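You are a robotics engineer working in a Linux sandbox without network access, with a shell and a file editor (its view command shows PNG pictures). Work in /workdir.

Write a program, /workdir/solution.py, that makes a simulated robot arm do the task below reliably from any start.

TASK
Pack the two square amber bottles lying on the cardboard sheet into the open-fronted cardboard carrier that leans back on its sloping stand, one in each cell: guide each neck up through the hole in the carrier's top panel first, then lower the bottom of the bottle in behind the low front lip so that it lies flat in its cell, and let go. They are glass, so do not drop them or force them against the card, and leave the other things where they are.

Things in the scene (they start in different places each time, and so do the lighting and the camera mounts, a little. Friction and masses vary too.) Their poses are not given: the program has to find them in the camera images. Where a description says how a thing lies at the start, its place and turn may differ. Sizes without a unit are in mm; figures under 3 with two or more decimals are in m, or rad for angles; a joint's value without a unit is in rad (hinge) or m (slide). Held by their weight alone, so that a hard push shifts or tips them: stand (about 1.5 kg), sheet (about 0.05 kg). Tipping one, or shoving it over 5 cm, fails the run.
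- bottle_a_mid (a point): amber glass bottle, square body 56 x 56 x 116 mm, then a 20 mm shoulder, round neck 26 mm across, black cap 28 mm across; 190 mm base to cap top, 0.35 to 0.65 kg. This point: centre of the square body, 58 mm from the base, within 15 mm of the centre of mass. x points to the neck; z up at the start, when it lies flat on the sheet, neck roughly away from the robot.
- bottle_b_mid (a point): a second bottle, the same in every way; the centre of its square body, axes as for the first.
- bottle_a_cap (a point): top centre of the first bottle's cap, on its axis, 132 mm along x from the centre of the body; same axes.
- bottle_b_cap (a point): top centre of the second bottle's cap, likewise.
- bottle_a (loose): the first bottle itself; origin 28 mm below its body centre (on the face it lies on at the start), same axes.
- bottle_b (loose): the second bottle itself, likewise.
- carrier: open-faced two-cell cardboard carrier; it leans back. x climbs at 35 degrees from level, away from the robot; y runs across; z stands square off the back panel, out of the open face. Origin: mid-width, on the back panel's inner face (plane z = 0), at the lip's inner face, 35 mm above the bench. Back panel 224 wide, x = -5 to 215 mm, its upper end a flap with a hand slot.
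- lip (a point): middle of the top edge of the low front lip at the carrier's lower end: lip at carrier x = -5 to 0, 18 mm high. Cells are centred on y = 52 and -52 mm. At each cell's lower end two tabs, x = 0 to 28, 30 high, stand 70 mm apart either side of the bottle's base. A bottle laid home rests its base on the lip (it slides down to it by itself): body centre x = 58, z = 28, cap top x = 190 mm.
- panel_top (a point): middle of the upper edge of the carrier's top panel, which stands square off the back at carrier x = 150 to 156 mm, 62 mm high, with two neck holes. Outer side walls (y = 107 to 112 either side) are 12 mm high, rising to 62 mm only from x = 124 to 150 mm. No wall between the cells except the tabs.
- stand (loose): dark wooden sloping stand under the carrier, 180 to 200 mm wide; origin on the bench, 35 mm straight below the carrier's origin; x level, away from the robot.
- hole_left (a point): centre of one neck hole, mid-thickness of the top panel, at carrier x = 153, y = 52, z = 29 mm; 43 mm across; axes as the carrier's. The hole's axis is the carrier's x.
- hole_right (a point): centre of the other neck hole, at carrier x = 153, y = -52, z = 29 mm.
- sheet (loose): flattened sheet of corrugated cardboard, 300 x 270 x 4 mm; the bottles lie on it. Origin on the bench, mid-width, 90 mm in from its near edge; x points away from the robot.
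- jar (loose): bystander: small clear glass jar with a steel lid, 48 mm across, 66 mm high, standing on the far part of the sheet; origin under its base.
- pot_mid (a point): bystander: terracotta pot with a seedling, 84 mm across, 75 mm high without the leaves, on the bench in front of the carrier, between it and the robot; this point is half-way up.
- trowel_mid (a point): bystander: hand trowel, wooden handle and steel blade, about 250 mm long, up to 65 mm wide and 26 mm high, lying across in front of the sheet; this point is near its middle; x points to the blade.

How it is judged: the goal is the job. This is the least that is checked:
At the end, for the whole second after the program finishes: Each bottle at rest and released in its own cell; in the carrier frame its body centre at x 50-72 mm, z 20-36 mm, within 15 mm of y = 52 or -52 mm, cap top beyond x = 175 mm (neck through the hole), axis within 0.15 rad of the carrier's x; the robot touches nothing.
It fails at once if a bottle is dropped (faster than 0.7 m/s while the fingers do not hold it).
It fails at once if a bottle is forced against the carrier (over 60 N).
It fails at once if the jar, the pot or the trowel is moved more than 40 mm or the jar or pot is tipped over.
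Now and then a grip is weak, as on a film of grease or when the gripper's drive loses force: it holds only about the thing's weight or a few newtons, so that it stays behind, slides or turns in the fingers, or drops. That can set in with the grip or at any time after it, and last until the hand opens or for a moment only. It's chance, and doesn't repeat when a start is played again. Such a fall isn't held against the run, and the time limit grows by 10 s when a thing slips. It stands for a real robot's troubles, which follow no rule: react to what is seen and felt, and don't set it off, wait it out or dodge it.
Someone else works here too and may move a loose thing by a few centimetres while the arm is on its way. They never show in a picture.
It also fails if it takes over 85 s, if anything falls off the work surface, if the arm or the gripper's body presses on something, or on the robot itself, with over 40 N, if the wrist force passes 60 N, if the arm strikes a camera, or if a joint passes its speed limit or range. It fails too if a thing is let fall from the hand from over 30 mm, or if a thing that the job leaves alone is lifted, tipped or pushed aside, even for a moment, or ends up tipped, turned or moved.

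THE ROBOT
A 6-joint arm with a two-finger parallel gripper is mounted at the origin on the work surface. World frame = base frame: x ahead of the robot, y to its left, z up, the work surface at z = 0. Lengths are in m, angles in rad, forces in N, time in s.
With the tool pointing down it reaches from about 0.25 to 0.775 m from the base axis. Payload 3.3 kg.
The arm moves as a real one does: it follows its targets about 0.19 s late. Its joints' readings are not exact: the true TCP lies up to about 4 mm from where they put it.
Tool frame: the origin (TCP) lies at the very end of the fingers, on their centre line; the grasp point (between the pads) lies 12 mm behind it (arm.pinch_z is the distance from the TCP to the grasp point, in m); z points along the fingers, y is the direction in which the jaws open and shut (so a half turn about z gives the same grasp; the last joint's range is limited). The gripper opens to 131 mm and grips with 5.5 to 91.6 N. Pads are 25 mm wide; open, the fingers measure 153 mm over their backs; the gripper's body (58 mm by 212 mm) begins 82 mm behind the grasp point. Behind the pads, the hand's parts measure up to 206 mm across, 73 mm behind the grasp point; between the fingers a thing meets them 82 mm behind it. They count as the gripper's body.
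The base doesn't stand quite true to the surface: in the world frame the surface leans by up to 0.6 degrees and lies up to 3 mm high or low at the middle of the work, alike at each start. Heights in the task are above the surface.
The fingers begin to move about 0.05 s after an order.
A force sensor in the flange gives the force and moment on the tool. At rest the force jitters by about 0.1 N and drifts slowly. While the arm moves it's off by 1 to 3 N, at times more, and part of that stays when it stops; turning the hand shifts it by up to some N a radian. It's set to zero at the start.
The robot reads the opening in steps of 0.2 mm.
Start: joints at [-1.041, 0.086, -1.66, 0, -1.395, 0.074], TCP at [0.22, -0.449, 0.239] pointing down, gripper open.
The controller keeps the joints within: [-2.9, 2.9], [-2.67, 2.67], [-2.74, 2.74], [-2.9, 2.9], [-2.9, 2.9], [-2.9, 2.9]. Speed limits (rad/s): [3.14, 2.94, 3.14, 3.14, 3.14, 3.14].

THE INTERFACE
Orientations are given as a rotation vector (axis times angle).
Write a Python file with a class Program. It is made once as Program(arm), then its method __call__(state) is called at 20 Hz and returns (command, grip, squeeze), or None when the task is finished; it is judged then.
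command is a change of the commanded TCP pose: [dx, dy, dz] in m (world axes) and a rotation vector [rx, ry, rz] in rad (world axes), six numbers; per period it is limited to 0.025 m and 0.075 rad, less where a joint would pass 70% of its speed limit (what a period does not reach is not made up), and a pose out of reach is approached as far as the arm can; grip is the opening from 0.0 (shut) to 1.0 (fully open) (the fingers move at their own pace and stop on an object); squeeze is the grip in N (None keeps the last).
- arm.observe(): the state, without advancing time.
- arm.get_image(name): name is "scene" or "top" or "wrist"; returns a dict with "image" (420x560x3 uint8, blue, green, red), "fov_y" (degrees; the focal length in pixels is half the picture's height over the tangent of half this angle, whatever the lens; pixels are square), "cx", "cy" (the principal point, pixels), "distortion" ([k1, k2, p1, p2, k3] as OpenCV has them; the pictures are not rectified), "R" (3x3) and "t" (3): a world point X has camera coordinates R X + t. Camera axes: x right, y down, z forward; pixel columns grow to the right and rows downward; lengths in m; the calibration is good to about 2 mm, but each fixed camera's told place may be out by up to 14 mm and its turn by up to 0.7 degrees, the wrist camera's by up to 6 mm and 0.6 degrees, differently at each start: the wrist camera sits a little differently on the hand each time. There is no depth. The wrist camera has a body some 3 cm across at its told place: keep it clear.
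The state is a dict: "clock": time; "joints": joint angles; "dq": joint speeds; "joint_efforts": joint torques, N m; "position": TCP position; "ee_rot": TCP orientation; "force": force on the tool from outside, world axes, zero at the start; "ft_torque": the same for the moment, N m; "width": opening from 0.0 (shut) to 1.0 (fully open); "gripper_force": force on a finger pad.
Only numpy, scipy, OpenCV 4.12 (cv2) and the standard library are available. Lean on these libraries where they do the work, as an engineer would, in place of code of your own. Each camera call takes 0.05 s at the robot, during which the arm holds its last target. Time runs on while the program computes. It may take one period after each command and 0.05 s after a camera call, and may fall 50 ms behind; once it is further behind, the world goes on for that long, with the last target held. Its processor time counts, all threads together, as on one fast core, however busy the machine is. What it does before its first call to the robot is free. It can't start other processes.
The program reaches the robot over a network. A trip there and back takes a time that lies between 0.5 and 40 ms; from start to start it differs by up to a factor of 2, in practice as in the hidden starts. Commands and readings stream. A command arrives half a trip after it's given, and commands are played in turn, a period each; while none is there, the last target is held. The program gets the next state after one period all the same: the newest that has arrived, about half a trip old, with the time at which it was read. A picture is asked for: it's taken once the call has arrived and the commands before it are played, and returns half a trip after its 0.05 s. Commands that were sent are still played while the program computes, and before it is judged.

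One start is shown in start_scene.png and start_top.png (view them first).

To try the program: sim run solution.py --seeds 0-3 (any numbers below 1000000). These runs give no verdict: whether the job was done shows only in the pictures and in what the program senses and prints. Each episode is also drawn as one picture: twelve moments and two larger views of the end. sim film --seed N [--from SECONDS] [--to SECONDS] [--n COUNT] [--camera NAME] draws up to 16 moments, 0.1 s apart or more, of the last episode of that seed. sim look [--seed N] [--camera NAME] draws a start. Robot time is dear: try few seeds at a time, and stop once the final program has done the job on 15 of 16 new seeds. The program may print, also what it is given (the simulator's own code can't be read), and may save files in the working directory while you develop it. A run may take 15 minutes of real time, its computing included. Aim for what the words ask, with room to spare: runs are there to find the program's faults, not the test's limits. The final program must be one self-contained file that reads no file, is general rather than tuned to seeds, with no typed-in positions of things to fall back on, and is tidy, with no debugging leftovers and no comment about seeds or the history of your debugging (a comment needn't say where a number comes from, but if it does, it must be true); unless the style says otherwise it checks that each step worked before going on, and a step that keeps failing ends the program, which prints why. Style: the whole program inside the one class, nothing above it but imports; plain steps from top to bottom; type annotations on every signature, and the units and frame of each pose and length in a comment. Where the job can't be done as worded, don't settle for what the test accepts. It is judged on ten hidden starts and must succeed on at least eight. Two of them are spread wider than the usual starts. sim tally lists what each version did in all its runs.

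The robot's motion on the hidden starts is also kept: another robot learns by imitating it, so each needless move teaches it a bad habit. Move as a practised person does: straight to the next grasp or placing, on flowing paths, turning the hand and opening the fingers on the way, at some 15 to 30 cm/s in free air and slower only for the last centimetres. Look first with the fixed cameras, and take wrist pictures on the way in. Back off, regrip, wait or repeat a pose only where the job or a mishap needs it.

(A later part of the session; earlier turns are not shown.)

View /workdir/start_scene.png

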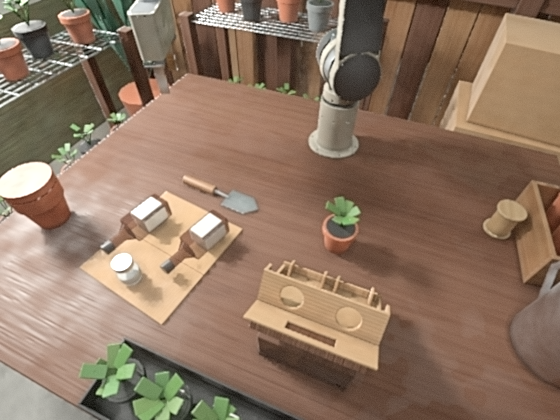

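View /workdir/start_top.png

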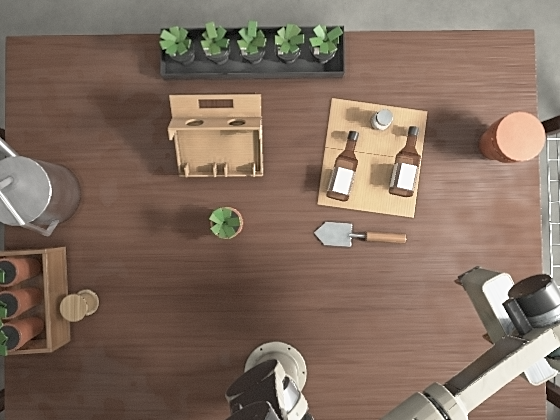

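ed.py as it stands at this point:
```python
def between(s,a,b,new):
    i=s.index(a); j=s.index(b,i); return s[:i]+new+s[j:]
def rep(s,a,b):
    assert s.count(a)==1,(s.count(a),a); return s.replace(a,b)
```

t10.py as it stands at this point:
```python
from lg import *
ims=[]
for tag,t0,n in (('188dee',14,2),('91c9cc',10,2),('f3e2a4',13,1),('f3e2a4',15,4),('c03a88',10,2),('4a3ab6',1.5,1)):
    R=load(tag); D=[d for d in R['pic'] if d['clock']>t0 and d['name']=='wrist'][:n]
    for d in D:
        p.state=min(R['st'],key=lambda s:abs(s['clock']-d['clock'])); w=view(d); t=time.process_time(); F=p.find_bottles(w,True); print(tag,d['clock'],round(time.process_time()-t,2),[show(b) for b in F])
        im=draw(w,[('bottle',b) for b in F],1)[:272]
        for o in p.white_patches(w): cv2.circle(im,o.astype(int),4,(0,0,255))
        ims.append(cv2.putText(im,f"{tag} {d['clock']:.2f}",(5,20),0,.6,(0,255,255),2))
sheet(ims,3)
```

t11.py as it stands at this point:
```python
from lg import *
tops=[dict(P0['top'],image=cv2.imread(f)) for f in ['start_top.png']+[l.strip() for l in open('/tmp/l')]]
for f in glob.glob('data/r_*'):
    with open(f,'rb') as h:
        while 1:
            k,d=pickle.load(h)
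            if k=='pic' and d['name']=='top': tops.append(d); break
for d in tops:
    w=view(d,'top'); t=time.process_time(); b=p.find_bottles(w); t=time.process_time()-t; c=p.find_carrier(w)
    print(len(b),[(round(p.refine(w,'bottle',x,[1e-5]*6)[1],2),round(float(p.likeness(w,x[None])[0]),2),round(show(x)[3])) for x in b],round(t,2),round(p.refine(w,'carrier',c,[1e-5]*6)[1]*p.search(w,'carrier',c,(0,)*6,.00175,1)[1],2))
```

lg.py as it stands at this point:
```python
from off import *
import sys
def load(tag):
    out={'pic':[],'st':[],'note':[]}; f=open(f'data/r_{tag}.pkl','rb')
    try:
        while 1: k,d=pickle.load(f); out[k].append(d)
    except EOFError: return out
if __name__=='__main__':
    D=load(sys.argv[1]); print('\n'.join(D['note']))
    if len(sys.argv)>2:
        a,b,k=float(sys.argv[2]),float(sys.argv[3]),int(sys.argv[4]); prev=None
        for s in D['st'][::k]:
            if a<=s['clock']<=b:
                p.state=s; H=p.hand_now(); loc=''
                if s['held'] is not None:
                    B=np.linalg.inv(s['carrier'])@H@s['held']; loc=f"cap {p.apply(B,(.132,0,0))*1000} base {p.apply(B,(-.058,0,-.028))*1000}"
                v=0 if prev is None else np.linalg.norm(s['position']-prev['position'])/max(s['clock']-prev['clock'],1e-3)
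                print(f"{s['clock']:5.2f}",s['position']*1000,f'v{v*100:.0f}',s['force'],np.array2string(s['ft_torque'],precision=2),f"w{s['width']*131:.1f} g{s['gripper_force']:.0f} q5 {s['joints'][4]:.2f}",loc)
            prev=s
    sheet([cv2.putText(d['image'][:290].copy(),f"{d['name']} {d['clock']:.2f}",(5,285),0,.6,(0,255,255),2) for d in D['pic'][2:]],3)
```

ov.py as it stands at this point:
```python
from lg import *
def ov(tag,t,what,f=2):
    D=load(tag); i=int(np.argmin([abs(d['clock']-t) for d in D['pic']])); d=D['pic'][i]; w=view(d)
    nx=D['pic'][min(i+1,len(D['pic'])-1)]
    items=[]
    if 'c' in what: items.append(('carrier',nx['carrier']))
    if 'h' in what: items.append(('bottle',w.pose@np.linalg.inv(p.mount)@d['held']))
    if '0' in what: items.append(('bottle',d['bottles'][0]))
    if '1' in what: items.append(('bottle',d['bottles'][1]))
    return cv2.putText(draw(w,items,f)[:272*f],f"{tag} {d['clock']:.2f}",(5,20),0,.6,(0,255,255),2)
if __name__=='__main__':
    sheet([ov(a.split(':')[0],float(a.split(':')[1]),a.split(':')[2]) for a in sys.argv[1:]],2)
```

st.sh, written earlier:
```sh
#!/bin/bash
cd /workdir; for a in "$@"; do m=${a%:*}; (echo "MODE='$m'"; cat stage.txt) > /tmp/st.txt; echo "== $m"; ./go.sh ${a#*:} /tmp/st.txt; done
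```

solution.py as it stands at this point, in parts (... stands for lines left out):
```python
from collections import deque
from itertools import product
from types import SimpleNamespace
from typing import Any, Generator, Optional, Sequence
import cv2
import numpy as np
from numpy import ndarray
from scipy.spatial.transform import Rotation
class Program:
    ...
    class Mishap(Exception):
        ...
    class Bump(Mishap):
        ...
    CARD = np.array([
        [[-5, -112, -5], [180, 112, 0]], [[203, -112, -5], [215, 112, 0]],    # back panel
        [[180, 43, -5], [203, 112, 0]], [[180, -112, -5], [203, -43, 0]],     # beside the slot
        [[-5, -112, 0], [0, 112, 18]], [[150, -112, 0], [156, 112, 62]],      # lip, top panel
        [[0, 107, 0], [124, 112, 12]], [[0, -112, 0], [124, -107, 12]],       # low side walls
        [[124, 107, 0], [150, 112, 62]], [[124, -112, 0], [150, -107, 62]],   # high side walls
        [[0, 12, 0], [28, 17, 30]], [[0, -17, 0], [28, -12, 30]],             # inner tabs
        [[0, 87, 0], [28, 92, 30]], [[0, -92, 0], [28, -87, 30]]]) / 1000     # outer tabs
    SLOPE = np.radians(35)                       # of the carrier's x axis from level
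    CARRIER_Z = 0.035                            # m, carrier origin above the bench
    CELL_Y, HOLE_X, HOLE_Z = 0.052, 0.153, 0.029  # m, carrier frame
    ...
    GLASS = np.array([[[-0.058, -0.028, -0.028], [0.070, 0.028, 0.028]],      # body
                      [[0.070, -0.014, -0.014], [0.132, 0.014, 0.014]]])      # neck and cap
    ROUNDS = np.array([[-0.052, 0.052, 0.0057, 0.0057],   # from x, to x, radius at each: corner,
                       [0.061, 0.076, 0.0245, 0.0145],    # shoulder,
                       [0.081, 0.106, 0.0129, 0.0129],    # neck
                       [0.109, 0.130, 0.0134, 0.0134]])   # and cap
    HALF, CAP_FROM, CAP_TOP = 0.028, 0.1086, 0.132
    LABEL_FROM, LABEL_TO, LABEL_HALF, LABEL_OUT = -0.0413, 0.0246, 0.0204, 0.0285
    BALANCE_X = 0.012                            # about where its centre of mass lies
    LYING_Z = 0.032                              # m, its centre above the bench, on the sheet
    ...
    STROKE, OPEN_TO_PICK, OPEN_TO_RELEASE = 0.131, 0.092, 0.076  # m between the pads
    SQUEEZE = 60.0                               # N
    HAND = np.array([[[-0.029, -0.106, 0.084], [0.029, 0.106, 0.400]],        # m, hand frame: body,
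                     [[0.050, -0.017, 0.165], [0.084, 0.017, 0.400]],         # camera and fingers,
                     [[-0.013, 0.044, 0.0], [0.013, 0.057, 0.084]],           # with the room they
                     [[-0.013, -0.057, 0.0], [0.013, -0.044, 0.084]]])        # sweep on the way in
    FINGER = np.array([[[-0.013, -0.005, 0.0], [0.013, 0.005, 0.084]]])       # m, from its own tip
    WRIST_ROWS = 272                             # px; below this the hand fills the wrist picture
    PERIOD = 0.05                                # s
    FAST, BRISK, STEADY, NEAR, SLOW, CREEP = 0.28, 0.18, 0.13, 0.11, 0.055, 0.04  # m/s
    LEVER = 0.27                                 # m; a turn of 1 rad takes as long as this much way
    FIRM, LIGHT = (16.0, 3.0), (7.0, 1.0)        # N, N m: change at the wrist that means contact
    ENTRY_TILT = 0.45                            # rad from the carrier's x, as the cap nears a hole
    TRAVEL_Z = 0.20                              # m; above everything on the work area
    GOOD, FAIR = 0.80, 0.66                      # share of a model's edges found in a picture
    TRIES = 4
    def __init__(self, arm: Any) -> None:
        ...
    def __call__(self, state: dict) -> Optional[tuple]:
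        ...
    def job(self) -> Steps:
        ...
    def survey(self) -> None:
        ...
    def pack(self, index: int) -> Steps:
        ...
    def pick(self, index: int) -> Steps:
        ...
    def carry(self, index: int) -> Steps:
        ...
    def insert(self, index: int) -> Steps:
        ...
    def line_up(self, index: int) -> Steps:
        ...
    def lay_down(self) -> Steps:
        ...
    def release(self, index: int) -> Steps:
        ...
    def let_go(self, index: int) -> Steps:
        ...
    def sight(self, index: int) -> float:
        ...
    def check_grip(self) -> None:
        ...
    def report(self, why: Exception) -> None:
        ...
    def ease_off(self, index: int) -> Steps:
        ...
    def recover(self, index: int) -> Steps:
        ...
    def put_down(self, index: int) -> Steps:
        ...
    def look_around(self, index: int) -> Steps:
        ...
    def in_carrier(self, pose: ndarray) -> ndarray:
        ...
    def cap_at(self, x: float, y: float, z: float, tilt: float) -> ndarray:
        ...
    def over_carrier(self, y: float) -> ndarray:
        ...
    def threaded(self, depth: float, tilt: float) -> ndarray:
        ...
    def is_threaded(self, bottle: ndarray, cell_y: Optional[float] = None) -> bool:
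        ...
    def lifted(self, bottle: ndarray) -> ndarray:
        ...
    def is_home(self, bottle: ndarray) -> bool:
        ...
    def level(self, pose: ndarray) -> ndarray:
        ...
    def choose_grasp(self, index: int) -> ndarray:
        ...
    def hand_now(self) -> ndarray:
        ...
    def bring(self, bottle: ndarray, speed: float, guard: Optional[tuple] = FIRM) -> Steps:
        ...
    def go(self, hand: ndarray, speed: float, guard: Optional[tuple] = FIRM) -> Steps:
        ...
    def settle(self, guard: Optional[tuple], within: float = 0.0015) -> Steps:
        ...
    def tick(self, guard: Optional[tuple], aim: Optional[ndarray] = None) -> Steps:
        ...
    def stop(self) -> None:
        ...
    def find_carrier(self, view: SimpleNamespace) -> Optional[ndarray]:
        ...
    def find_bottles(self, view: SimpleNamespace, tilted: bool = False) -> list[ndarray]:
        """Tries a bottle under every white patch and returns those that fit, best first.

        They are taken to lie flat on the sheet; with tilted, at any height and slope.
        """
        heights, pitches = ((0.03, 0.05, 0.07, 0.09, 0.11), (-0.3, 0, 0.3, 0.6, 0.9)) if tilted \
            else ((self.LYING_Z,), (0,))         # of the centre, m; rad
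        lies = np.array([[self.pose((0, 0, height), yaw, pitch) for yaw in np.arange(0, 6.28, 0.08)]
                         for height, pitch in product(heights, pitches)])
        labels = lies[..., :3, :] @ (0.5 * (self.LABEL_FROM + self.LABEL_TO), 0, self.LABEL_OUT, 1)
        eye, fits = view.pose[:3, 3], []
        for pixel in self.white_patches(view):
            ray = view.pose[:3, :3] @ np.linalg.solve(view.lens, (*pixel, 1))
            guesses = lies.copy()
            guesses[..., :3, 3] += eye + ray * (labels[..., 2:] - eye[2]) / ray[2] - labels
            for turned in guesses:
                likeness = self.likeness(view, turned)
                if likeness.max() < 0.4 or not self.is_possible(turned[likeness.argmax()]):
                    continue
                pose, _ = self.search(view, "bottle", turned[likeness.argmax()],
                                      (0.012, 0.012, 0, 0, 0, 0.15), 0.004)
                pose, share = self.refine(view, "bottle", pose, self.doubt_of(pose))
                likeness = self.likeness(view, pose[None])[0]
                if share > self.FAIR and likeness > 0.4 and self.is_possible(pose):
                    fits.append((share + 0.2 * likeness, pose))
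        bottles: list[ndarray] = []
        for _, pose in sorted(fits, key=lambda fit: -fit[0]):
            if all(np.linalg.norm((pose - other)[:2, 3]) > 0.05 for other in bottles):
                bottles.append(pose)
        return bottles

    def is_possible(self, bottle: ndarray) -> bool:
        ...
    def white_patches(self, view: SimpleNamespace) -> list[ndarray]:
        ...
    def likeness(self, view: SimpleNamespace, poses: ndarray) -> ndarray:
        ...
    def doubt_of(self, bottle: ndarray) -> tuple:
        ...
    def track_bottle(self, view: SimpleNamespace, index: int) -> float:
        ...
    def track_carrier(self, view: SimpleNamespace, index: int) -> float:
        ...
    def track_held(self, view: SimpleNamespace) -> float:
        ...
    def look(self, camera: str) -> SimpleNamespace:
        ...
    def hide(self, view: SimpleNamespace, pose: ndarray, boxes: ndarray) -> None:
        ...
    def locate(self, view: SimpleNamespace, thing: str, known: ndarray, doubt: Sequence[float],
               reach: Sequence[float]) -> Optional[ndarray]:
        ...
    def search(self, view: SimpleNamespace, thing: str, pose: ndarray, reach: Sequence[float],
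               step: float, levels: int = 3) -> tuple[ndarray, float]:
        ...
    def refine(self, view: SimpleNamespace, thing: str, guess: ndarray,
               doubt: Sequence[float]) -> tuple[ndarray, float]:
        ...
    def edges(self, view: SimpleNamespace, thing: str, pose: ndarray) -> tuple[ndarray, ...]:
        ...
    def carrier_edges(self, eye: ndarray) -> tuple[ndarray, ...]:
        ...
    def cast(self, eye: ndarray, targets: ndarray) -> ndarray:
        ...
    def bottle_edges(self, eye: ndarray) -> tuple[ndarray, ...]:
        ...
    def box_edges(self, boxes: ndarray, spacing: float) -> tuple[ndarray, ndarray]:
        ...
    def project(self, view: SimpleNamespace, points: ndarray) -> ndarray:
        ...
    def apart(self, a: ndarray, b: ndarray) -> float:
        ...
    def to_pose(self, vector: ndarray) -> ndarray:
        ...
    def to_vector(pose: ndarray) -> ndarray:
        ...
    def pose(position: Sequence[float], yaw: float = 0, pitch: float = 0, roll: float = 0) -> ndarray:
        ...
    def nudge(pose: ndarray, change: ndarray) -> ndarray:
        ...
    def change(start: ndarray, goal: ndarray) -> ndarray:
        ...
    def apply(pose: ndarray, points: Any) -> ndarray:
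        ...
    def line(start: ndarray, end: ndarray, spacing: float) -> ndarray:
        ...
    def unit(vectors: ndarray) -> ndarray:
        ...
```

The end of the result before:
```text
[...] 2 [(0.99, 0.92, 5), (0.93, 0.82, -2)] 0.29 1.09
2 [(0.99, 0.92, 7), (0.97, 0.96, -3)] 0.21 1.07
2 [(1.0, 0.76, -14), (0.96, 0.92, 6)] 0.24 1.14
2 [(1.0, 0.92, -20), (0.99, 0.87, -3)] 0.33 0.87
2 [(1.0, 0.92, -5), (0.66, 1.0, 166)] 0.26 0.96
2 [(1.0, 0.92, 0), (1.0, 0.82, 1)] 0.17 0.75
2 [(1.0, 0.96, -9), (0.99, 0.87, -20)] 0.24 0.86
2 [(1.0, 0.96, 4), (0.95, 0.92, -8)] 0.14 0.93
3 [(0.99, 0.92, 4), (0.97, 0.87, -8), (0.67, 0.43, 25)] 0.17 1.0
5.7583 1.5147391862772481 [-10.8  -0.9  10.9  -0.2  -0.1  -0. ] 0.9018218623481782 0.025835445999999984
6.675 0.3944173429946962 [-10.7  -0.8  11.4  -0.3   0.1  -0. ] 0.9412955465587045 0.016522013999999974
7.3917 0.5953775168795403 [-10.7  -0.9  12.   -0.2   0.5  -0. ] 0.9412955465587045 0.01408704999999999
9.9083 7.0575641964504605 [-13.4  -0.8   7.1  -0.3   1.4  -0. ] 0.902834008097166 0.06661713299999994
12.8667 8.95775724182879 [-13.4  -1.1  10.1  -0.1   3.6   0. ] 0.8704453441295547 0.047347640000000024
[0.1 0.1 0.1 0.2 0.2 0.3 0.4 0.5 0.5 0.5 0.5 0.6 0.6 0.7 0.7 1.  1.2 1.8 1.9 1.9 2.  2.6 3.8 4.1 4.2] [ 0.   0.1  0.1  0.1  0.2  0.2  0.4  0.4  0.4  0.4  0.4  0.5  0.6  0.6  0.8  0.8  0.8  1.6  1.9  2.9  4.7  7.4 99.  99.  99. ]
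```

```bash
cd /workdir; cat > /tmp/e.py <<'E'
import sys; sys.path.insert(0,'/workdir')
from ed import *
s=open('solution.py').read()
s=between(s,'        lies = np.array([[self.pose','        labels = lies','''        sectors = np.linspace(-0.25 * np.pi, 1.75 * np.pi, 80, endpoint=False).reshape(4, -1)
        lies = np.array([[self.pose((0, 0, height), yaw, pitch) for yaw in yaws]
                         for height, pitch, yaws in product(heights, pitches, sectors)])
''')
s=rep(s,"if likeness.max() < 0.4 or not","if likeness.max() < (0.6 if tilted else 0.3) or not")
open('solution.py','w').write(s)
s=open('stage.txt').read()
s=rep(s,"self.pose((-.03, -s * .24, -.007), yaw=-s * 2.0)","self.pose((-.27, s * .05, -.007), yaw=s * 1.3)")
s=rep(s,"            yield from self.bring(self.over_carrier(0) , self.FAST)\n","")
s=s.replace("index, hemmed_in","index")
open('stage.txt','w').write(s)
E
python3 /tmp/e.py; python3 t10.py; python3 t11.py | sort | uniq | cut -c1-90;  ./st.sh bench:2 across:3 lip:4
```

```text
188dee 14.425 0.23 []
188dee 15.4333 0.68 []
91c9cc 10.2833 0.64 [array([ 478.5, -205.9,  104.5,    4.4,    7. ,    3.8])]
91c9cc 11.35 1.4 [array([ 477.7, -205.4,  109.1,    4.4,    8.6,    3.7])]
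f3e2a4 13.0667 0.54 [array([508. , 235.3,  42.4,  -3.7, -29.7,  -2.4])]
f3e2a4 15.0333 0.17 []
f3e2a4 16.2 1.39 [array([510.3, 234.7,  44.8,  -3.9, -29. ,  -2.6])]
f3e2a4 16.7667 1.08 [array([511.7, 234.9,  45.9,  -4.1, -30.8,  -2. ])]
f3e2a4 16.8833 0.88 [array([511.8, 234.7,  46.6,  -4. , -31. ,  -2.7])]
c03a88 11.55 0.31 [array([ 605.8, -216.9,   64.6,    1.1,  -37.2,    0.7])]
c03a88 13.2167 0.25 [array([537.7, 234.5,  38. ,  -7.4,   4.1,   1.7])]
4a3ab6 2.0583 0.66 [array([498. , -82.7,  43. ,   7.3,   5.2,   1.9])]
2 [(0.91, 0.92, -8), (0.85, 0.87, -7)] 0.57 0.86
2 [(0.92, 0.96, -3), (0.96, 0.76, -1)] 0.39 0.94
2 [(0.92, 0.96, 0), (0.92, 0.92, -13)] 0.46 0.71
2 [(0.93, 0.96, 17), (0.97, 0.82, 0)] 0.44 0.92
2 [(0.94, 0.92, -14), (0.95, 0.92, -4)] 0.26 0.82
2 [(0.96, 0.92, -7), (0.91, 0.96, -11)] 0.52 1.01
2 [(0.96, 0.92, -7), (0.95, 0.96, -11)] 0.51 1.01
2 [(0.96, 0.92, -7), (0.95, 0.96, -11)] 0.53 1.01
2 [(0.96, 0.96, -11), (0.93, 0.87, -7)] 0.55 0.9
2 [(0.97, 0.87, -16), (0.89, 0.87, -18)] 0.81 0.77
2 [(0.97, 0.92, -13), (0.98, 0.82, -9)] 0.35 1.07
2 [(0.98, 0.87, -10), (0.96, 0.87, -11)] 0.41 0.9
2 [(0.98, 0.87, -9), (0.94, 0.92, -10)] 0.35 0.85
2 [(0.98, 0.87, -9), (0.94, 0.92, -10)] 0.37 0.85
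2 [(0.98, 0.92, -13), (0.97, 0.82, -9)] 0.42 1.07
2 [(0.98, 0.92, 20), (0.98, 0.92, 9)] 0.53 1.05
2 [(0.98, 0.92, 20), (0.98, 0.92, 9)] 0.61 1.05
2 [(0.98, 0.96, -2), (0.95, 0.87, -15)] 0.41 0.92
2 [(0.98, 0.96, -2), (0.95, 0.87, -15)] 0.5 0.92
2 [(0.99, 0.87, 4), (0.91, 0.82, -2)] 0.28 1.05
2 [(0.99, 0.92, -9), (0.89, 0.87, -8)] 0.49 1.17
2 [(0.99, 0.92, -9), (0.89, 0.87, -8)] 0.51 1.17
2 [(0.99, 0.92, 12), (0.97, 0.87, 13)] 0.56 0.95
2 [(0.99, 0.92, 4), (0.97, 0.87, -8)] 0.4 0.99
2 [(0.99, 0.92, 5), (0.93, 0.82, -2)] 0.54 1.09
2 [(0.99, 0.92, 7), (0.97, 0.96, -3)] 0.45 1.07
2 [(0.99, 0.96, -9), (0.96, 0.96, 1)] 0.46 0.74
2 [(1.0, 0.92, -20), (0.99, 0.87, -3)] 0.82 0.87
2 [(1.0, 0.92, -5), (1.0, 0.92, -13)] 0.54 0.96
2 [(1.0, 0.92, 0), (1.0, 0.82, 1)] 0.28 0.75
2 [(1.0, 0.96, -9), (0.99, 0.87, -20)] 0.43 0.86
2 [(1.0, 0.96, 4), (0.95, 0.92, -8)] 0.39 0.93
3 [(0.97, 0.92, 6), (1.0, 0.76, -14), (0.65, 0.7, 100)] 0.47 1.14
3 [(0.98, 0.87, -12), (0.98, 0.76, -14), (0.73, 0.53, -50)] 0.48 0.91
3 [(0.99, 0.92, -9), (0.9, 0.87, -8), (0.65, 0.76, -13)] 0.44 1.18
3 [(0.99, 0.92, 4), (0.98, 0.87, -8), (0.66, 0.43, 25)] 0.33 1.0
== bench
seed 2: ran (18.76 s, 0.32 s of it while the program computed)
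  peaks (forces smoothed over 0.04 s; joint_speed as a share of its limit): {'wrist_N': 5.67, 'joint_speed': 0.51}
    tag 848295
    At 13.1 s STAGED drop.
    Giving up: the bottle is not seen lying anywhere.
seed 2 drawn, picture: /workdir/pics/film_29_2.png
1 run
848295 hand-carrier 81 q5min 0.87
   no insertion 4.5833 9.2833
    [b16.5/41-95 c16.4/56-79 b2.1/94 binf/0-32-0-30-0-16]
== across
seed 3: ran (32.69 s, 1.2 s of it while the program computed)
  peaks (forces smoothed over 0.04 s; joint_speed as a share of its limit): {'wrist_N': 12.14, 'joint_speed': 0.4}
    tag f7dc05
    At 10.1 s STAGED drop.
    in cell [-18.6, -36.7, 96.2, 6.0, 42.8, 7.7] [93]
    in cell [-19.3, -37.3, 94.4, 6.1, 41.9, 7.5] [92]
    in cell [57.2, -51.5, 22.2, 0.2, -1.2, 0.3] [92]
    in cell [57.3, 52.4, 25.7, -0.0, 0.6, 1.0] [89]
    Both bottles are packed.
seed 3 drawn, picture: /workdir/pics/film_30_3.png
1 run
f7dc05 hand-carrier 43 q5min 0.37
   no insertion 4.9667 7.5917
   pot 4 free 16 entry [-0.3  1.2] worst [ 2.3 -2. ] tab -0.6 lip 5.5 end [  5.5 -52.    2. ]
   pot 16 free 15 entry [-1.9  1.3] worst [0.8 3.1] tab -0.7 lip 5.4 end [ 5.4 52.1  2. ]
    [b11.7/44-87 cinf/36-40 b2.7/90 h4.2/77-84 cinf/ h0.1/92 c14.2/38-83 binf/10-21-23-30-22-23 c2.3/37-39-42-41-34-43-32-47-34-39-34-33-36-45-37-31-38-52-42-75-78-76-78-77-83-88-61-65-92-90-58-78-78 b2.1/93 c0.4/77-77 b2.4/92 h1.1/95 c1.5/81 h0.6/92 c0.3/78-78 h0.2/86 c0.6/79-79 b5.9/92 b12.2/44-97 cinf/ b2.6/95 h1.0/93 cinf/ h13.2/80-83 c2.3/81 h14.7/78-93 c0.9/86 h0.0/91 c0.1/89 b3.8/89]
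== lip
seed 4: ran (35.75 s, 1.16 s of it while the program computed)
  peaks (forces smoothed over 0.04 s; joint_speed as a share of its limit): {'wrist_N': 10.55, 'joint_speed': 0.41}
    tag 9a66f1
    in cell [58.0, 52.0, 28.0, -0.0, 0.0, -0.0] [44, 53, 29, 41, 50, 42]
    At 10.6 s the bottle is not seen lying in its cell.
    in cell [58.0, 52.0, 28.0, -0.0, 0.0, -0.0] [48, 52, 40, 33, 46, 36]
    in cell [-31.5, 53.9, 43.2, 4.7, 4.0, 1.1] [93]
    in cell [-30.3, 54.1, 41.9, 4.6, 2.1, 1.2] [93]
    in cell [62.1, 50.3, 22.8, 0.1, -1.2, -0.4] [88]
    in cell [61.8, -56.2, 22.0, 0.4, -1.8, -1.3] [74, 63, 80]
    Both bottles are packed.
seed 4 drawn, picture: /workdir/pics/film_31_4.png
1 run
9a66f1 hand-carrier 43 q5min 0.43
   pot 9 free 17 entry [0.4 0.9] worst [-2.7 -2.1] tab -0.5 lip 99.0 end [-11.1  51.5  22.7]
   pot 0 free 3 entry [0.4 1.9] worst [-3.4 -4.1] tab -3.6 lip 4.0 end [ 5.1 51.1 -0.4]
   pot 14 free 17 entry [0.6 1.9] worst [-3.7 -3.6] tab -3.7 lip 4.4 end [  4.4 -55.6   0.5]
    [b11.1/55-96 cinf/52-52 b3.8/94 h1.6/91 c6.7/58-86 h0.5/90 c2.6/78-79 h0.5/90 c0.9/86 binf/44-53-29-41-50-42 binf/48-52-40-33-46-36 c1.8/61-94-58-66-94-95-64-65-61-40-94-87-64-95-58-37-58-48-40-72-72 b7.2/93 c2.4/83 b4.2/93 h1.5/83 c1.9/75-76 h1.0/91 c0.8/80-81 h0.2/87 c1.9/85 b6.9/88 b14.2/43-88 cinf/ b1.5/92 h1.0/87 cinf/ h0.8/90 c1.5/87 h0.2/82 c1.2/83 b8.3/74-63-80]
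```

```bash
cd /workdir; python3 lg.py f7dc05 | tail -11; python3 lg.py 9a66f1 31.5 34 2 | tail -26 | cut -c1-170; python3 - <<'E'
from ov import *
R=load('f7dc05'); T=[d['clock'] for d in R['pic'] if d['held'] is not None][-4:]
R=load('848295'); U=[d['clock'] for d in R['pic'] if d['name']=='wrist'][-3:]
sheet([ov('f7dc05',T[1],'h'),ov('f7dc05',T[2],'h')]+[ov('848295',u,'') for u in U],2)
E
```

View /tmp/m.png

```text
21.91 carrier d=inf [] [546.8, -169.8, 36.8, 1.7, -34.2, 0.2]
22.47 bottle d=2.6 [95] [543.7, 235.2, 30.4, -8.9, 0.7, -0.1]
24.98 held d=1.0 [93] [-10.8, -0.5, 11.0, -0.3, 0.4, -0.0]
24.98 carrier d=inf [] [546.8, -169.8, 36.8, 1.7, -34.2, 0.2]
25.49 held d=13.2 [80, 83] [-9.9, -0.0, -2.2, -0.8, -8.0, 0.1]
25.49 carrier d=2.3 [81] [545.1, -170.7, 35.5, 1.6, -34.2, 0.2]
26.11 held d=14.7 [78, 93] [-10.5, -0.6, 12.6, -0.3, 1.2, 0.1]
26.11 carrier d=0.9 [86] [545.9, -170.6, 35.7, 1.7, -34.2, 0.1]
26.73 held d=0.0 [91] [-10.5, -0.6, 12.5, -0.3, 1.2, 0.1]
26.73 carrier d=0.1 [89] [545.9, -170.5, 35.7, 1.7, -34.2, 0.1]
30.59 bottle d=3.8 [89] [577.2, -117.2, 89.2, 1.7, -33.6, 1.2]
33.60 bottle d=8.3 [74, 63, 80] [584.9, 110.7, 81.3, -8.8, -35.8, -1.8]
31.50 [580.2 118.5 101.9] v8 [ 2.3 -0.9 -4.8] [0.09 0.77 0.02] w55.6 g60 q5 -0.72 cap [188.5 -49.7  23.4] base [ -2.6 -50.1  43. ]
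31.60 [587.8 117.4 102. ] v8 [ 3.5 -0.9 -4.6] [0.12 0.68 0.02] w55.6 g60 q5 -0.70 cap [195.3 -49.6  21.7] base [  3.9 -50.   37.1]
31.70 [591.6 115.3 100.4] v5 [ 2.6 -1.1 -4.1] [0.12 0.75 0.02] w55.6 g60 q5 -0.67 cap [198.1 -51.2  20.4] base [  6.4 -51.3  32.2]
31.80 [592.7 112.3  96.6] v5 [ 2.2 -1.2 -6.3] [ 0.09  0.87 -0.02] w55.6 g60 q5 -0.65 cap [197.5 -54.2  18.3] base [  5.7 -54.   27. ]
31.90 [593.6 110.6  94.2] v3 [ 2.7 -1.7 -5.6] [ 0.1   0.91 -0.01] w55.6 g60 q5 -0.62 cap [197.3 -55.9  17.9] base [  5.4 -55.5  23.1]
32.00 [594.8 110.2  93.2] v2 [ 2.9 -1.4 -4.2] [0.16 0.93 0.01] w55.6 g60 q5 -0.60 cap [198.  -56.1  18.8] base [  5.9 -55.6  20.1]
32.10 [595.8 110.1  92.2] v1 [ 1.7 -1.9 -5.1] [ 0.14  1.01 -0.  ] w55.6 g60 q5 -0.57 cap [198.3 -56.1  19.9] base [  6.3 -55.6  17.3]
32.20 [596.5 109.9  90.9] v1 [ 2.3 -0.7 -4.8] [0.16 1.03 0.01] w55.6 g60 q5 -0.55 cap [198.3 -56.1  20.8] base [  6.3 -55.7  14.5]
32.30 [597.  109.8  89.6] v1 [ 2.7 -0.9 -5.5] [0.17 1.07 0.01] w55.6 g60 q5 -0.52 cap [198.  -56.1  21.6] base [  6.2 -55.7  11.8]
32.40 [597.3 109.8  88.2] v1 [ 2.7 -0.6 -5.2] [0.19 1.08 0.  ] w55.6 g60 q5 -0.50 cap [197.5 -56.   22.3] base [  5.9 -55.6   9.3]
32.50 [597.5 109.8  86.8] v1 [ 1.9 -1.5 -5.4] [0.17 1.12 0.02] w55.6 g60 q5 -0.48 cap [196.9 -56.   22.9] base [  5.5 -55.6   6.9]
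32.60 [597.7 109.8  85.4] v1 [ 1.8 -1.3 -4.3] [0.18 1.14 0.01] w55.6 g60 q5 -0.47 cap [196.1 -55.9  23.5] base [  5.  -55.5   4.6]
32.70 [597.8 109.8  84. ] v1 [ 2.3 -1.1 -3.2] [0.18 1.13 0.  ] w55.6 g60 q5 -0.45 cap [195.3 -55.8  24. ] base [  4.5 -55.5   2.3]
32.80 [598.1 109.8  83.1] v1 [-2.8 -1.9  3.2] [-0.07  0.83 -0.24] w55.6 g60 q5 -0.44 cap [194.9 -55.7  24.8] base [  4.4 -55.6   0.5]
32.90 [598.4 109.9  82.9] v0 [ 0.9 -1.8  0.1] [ 0.07  0.69 -0.  ] w58.4 g0 q5 -0.43 
33.00 [597.4 110.2  81.9] v1 [ 2.1 -1.3  0. ] [0.1  0.65 0.01] w72.8 g0 q5 -0.43 
33.10 [596.9 110.6  81.6] v1 [ 1.7 -1.4  0.2] [0.09 0.65 0.02] w75.6 g0 q5 -0.43 
33.20 [596.7 109.6  82.5] v1 [ 3.  -1.  -0.4] [ 0.08  0.61 -0.  ] w75.9 g0 q5 -0.43 
33.30 [595.1 109.3  86.8] v5 [ 3.7 -1.8 -0.4] [0.08 0.66 0.  ] w75.9 g0 q5 -0.44 
33.40 [591.6 111.2  97.6] v12 [ 3.2 -1.2 -2. ] [0.1  0.61 0.02] w75.9 g0 q5 -0.46 
33.50 [583.8 113.  110.7] v15 [ 1.  -0.4 -0.2] [0.09 0.65 0.02] w75.9 g0 q5 -0.49 
33.60 [574.5 114.9 125.3] v17 [ 1.3 -0.7 -1. ] [0.08 0.62 0.01] w75.9 g0 q5 -0.53 
33.77 [560.3 118.4 148.6] v17 [ 3.6 -0.1  1.6] [0.1  0.61 0.02] w75.9 g0 q5 -0.58 
33.87 [552.8 119.5 158.5] v12 [ 4.  -0.2 -0.9] [0.09 0.66 0.01] w75.9 g0 q5 -0.61 
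33.97 [545.  120.9 169.3] v13 [ 2.2 -1.9  0.4] [0.09 0.64 0.  ] w75.9 g0 q5 -0.64
```

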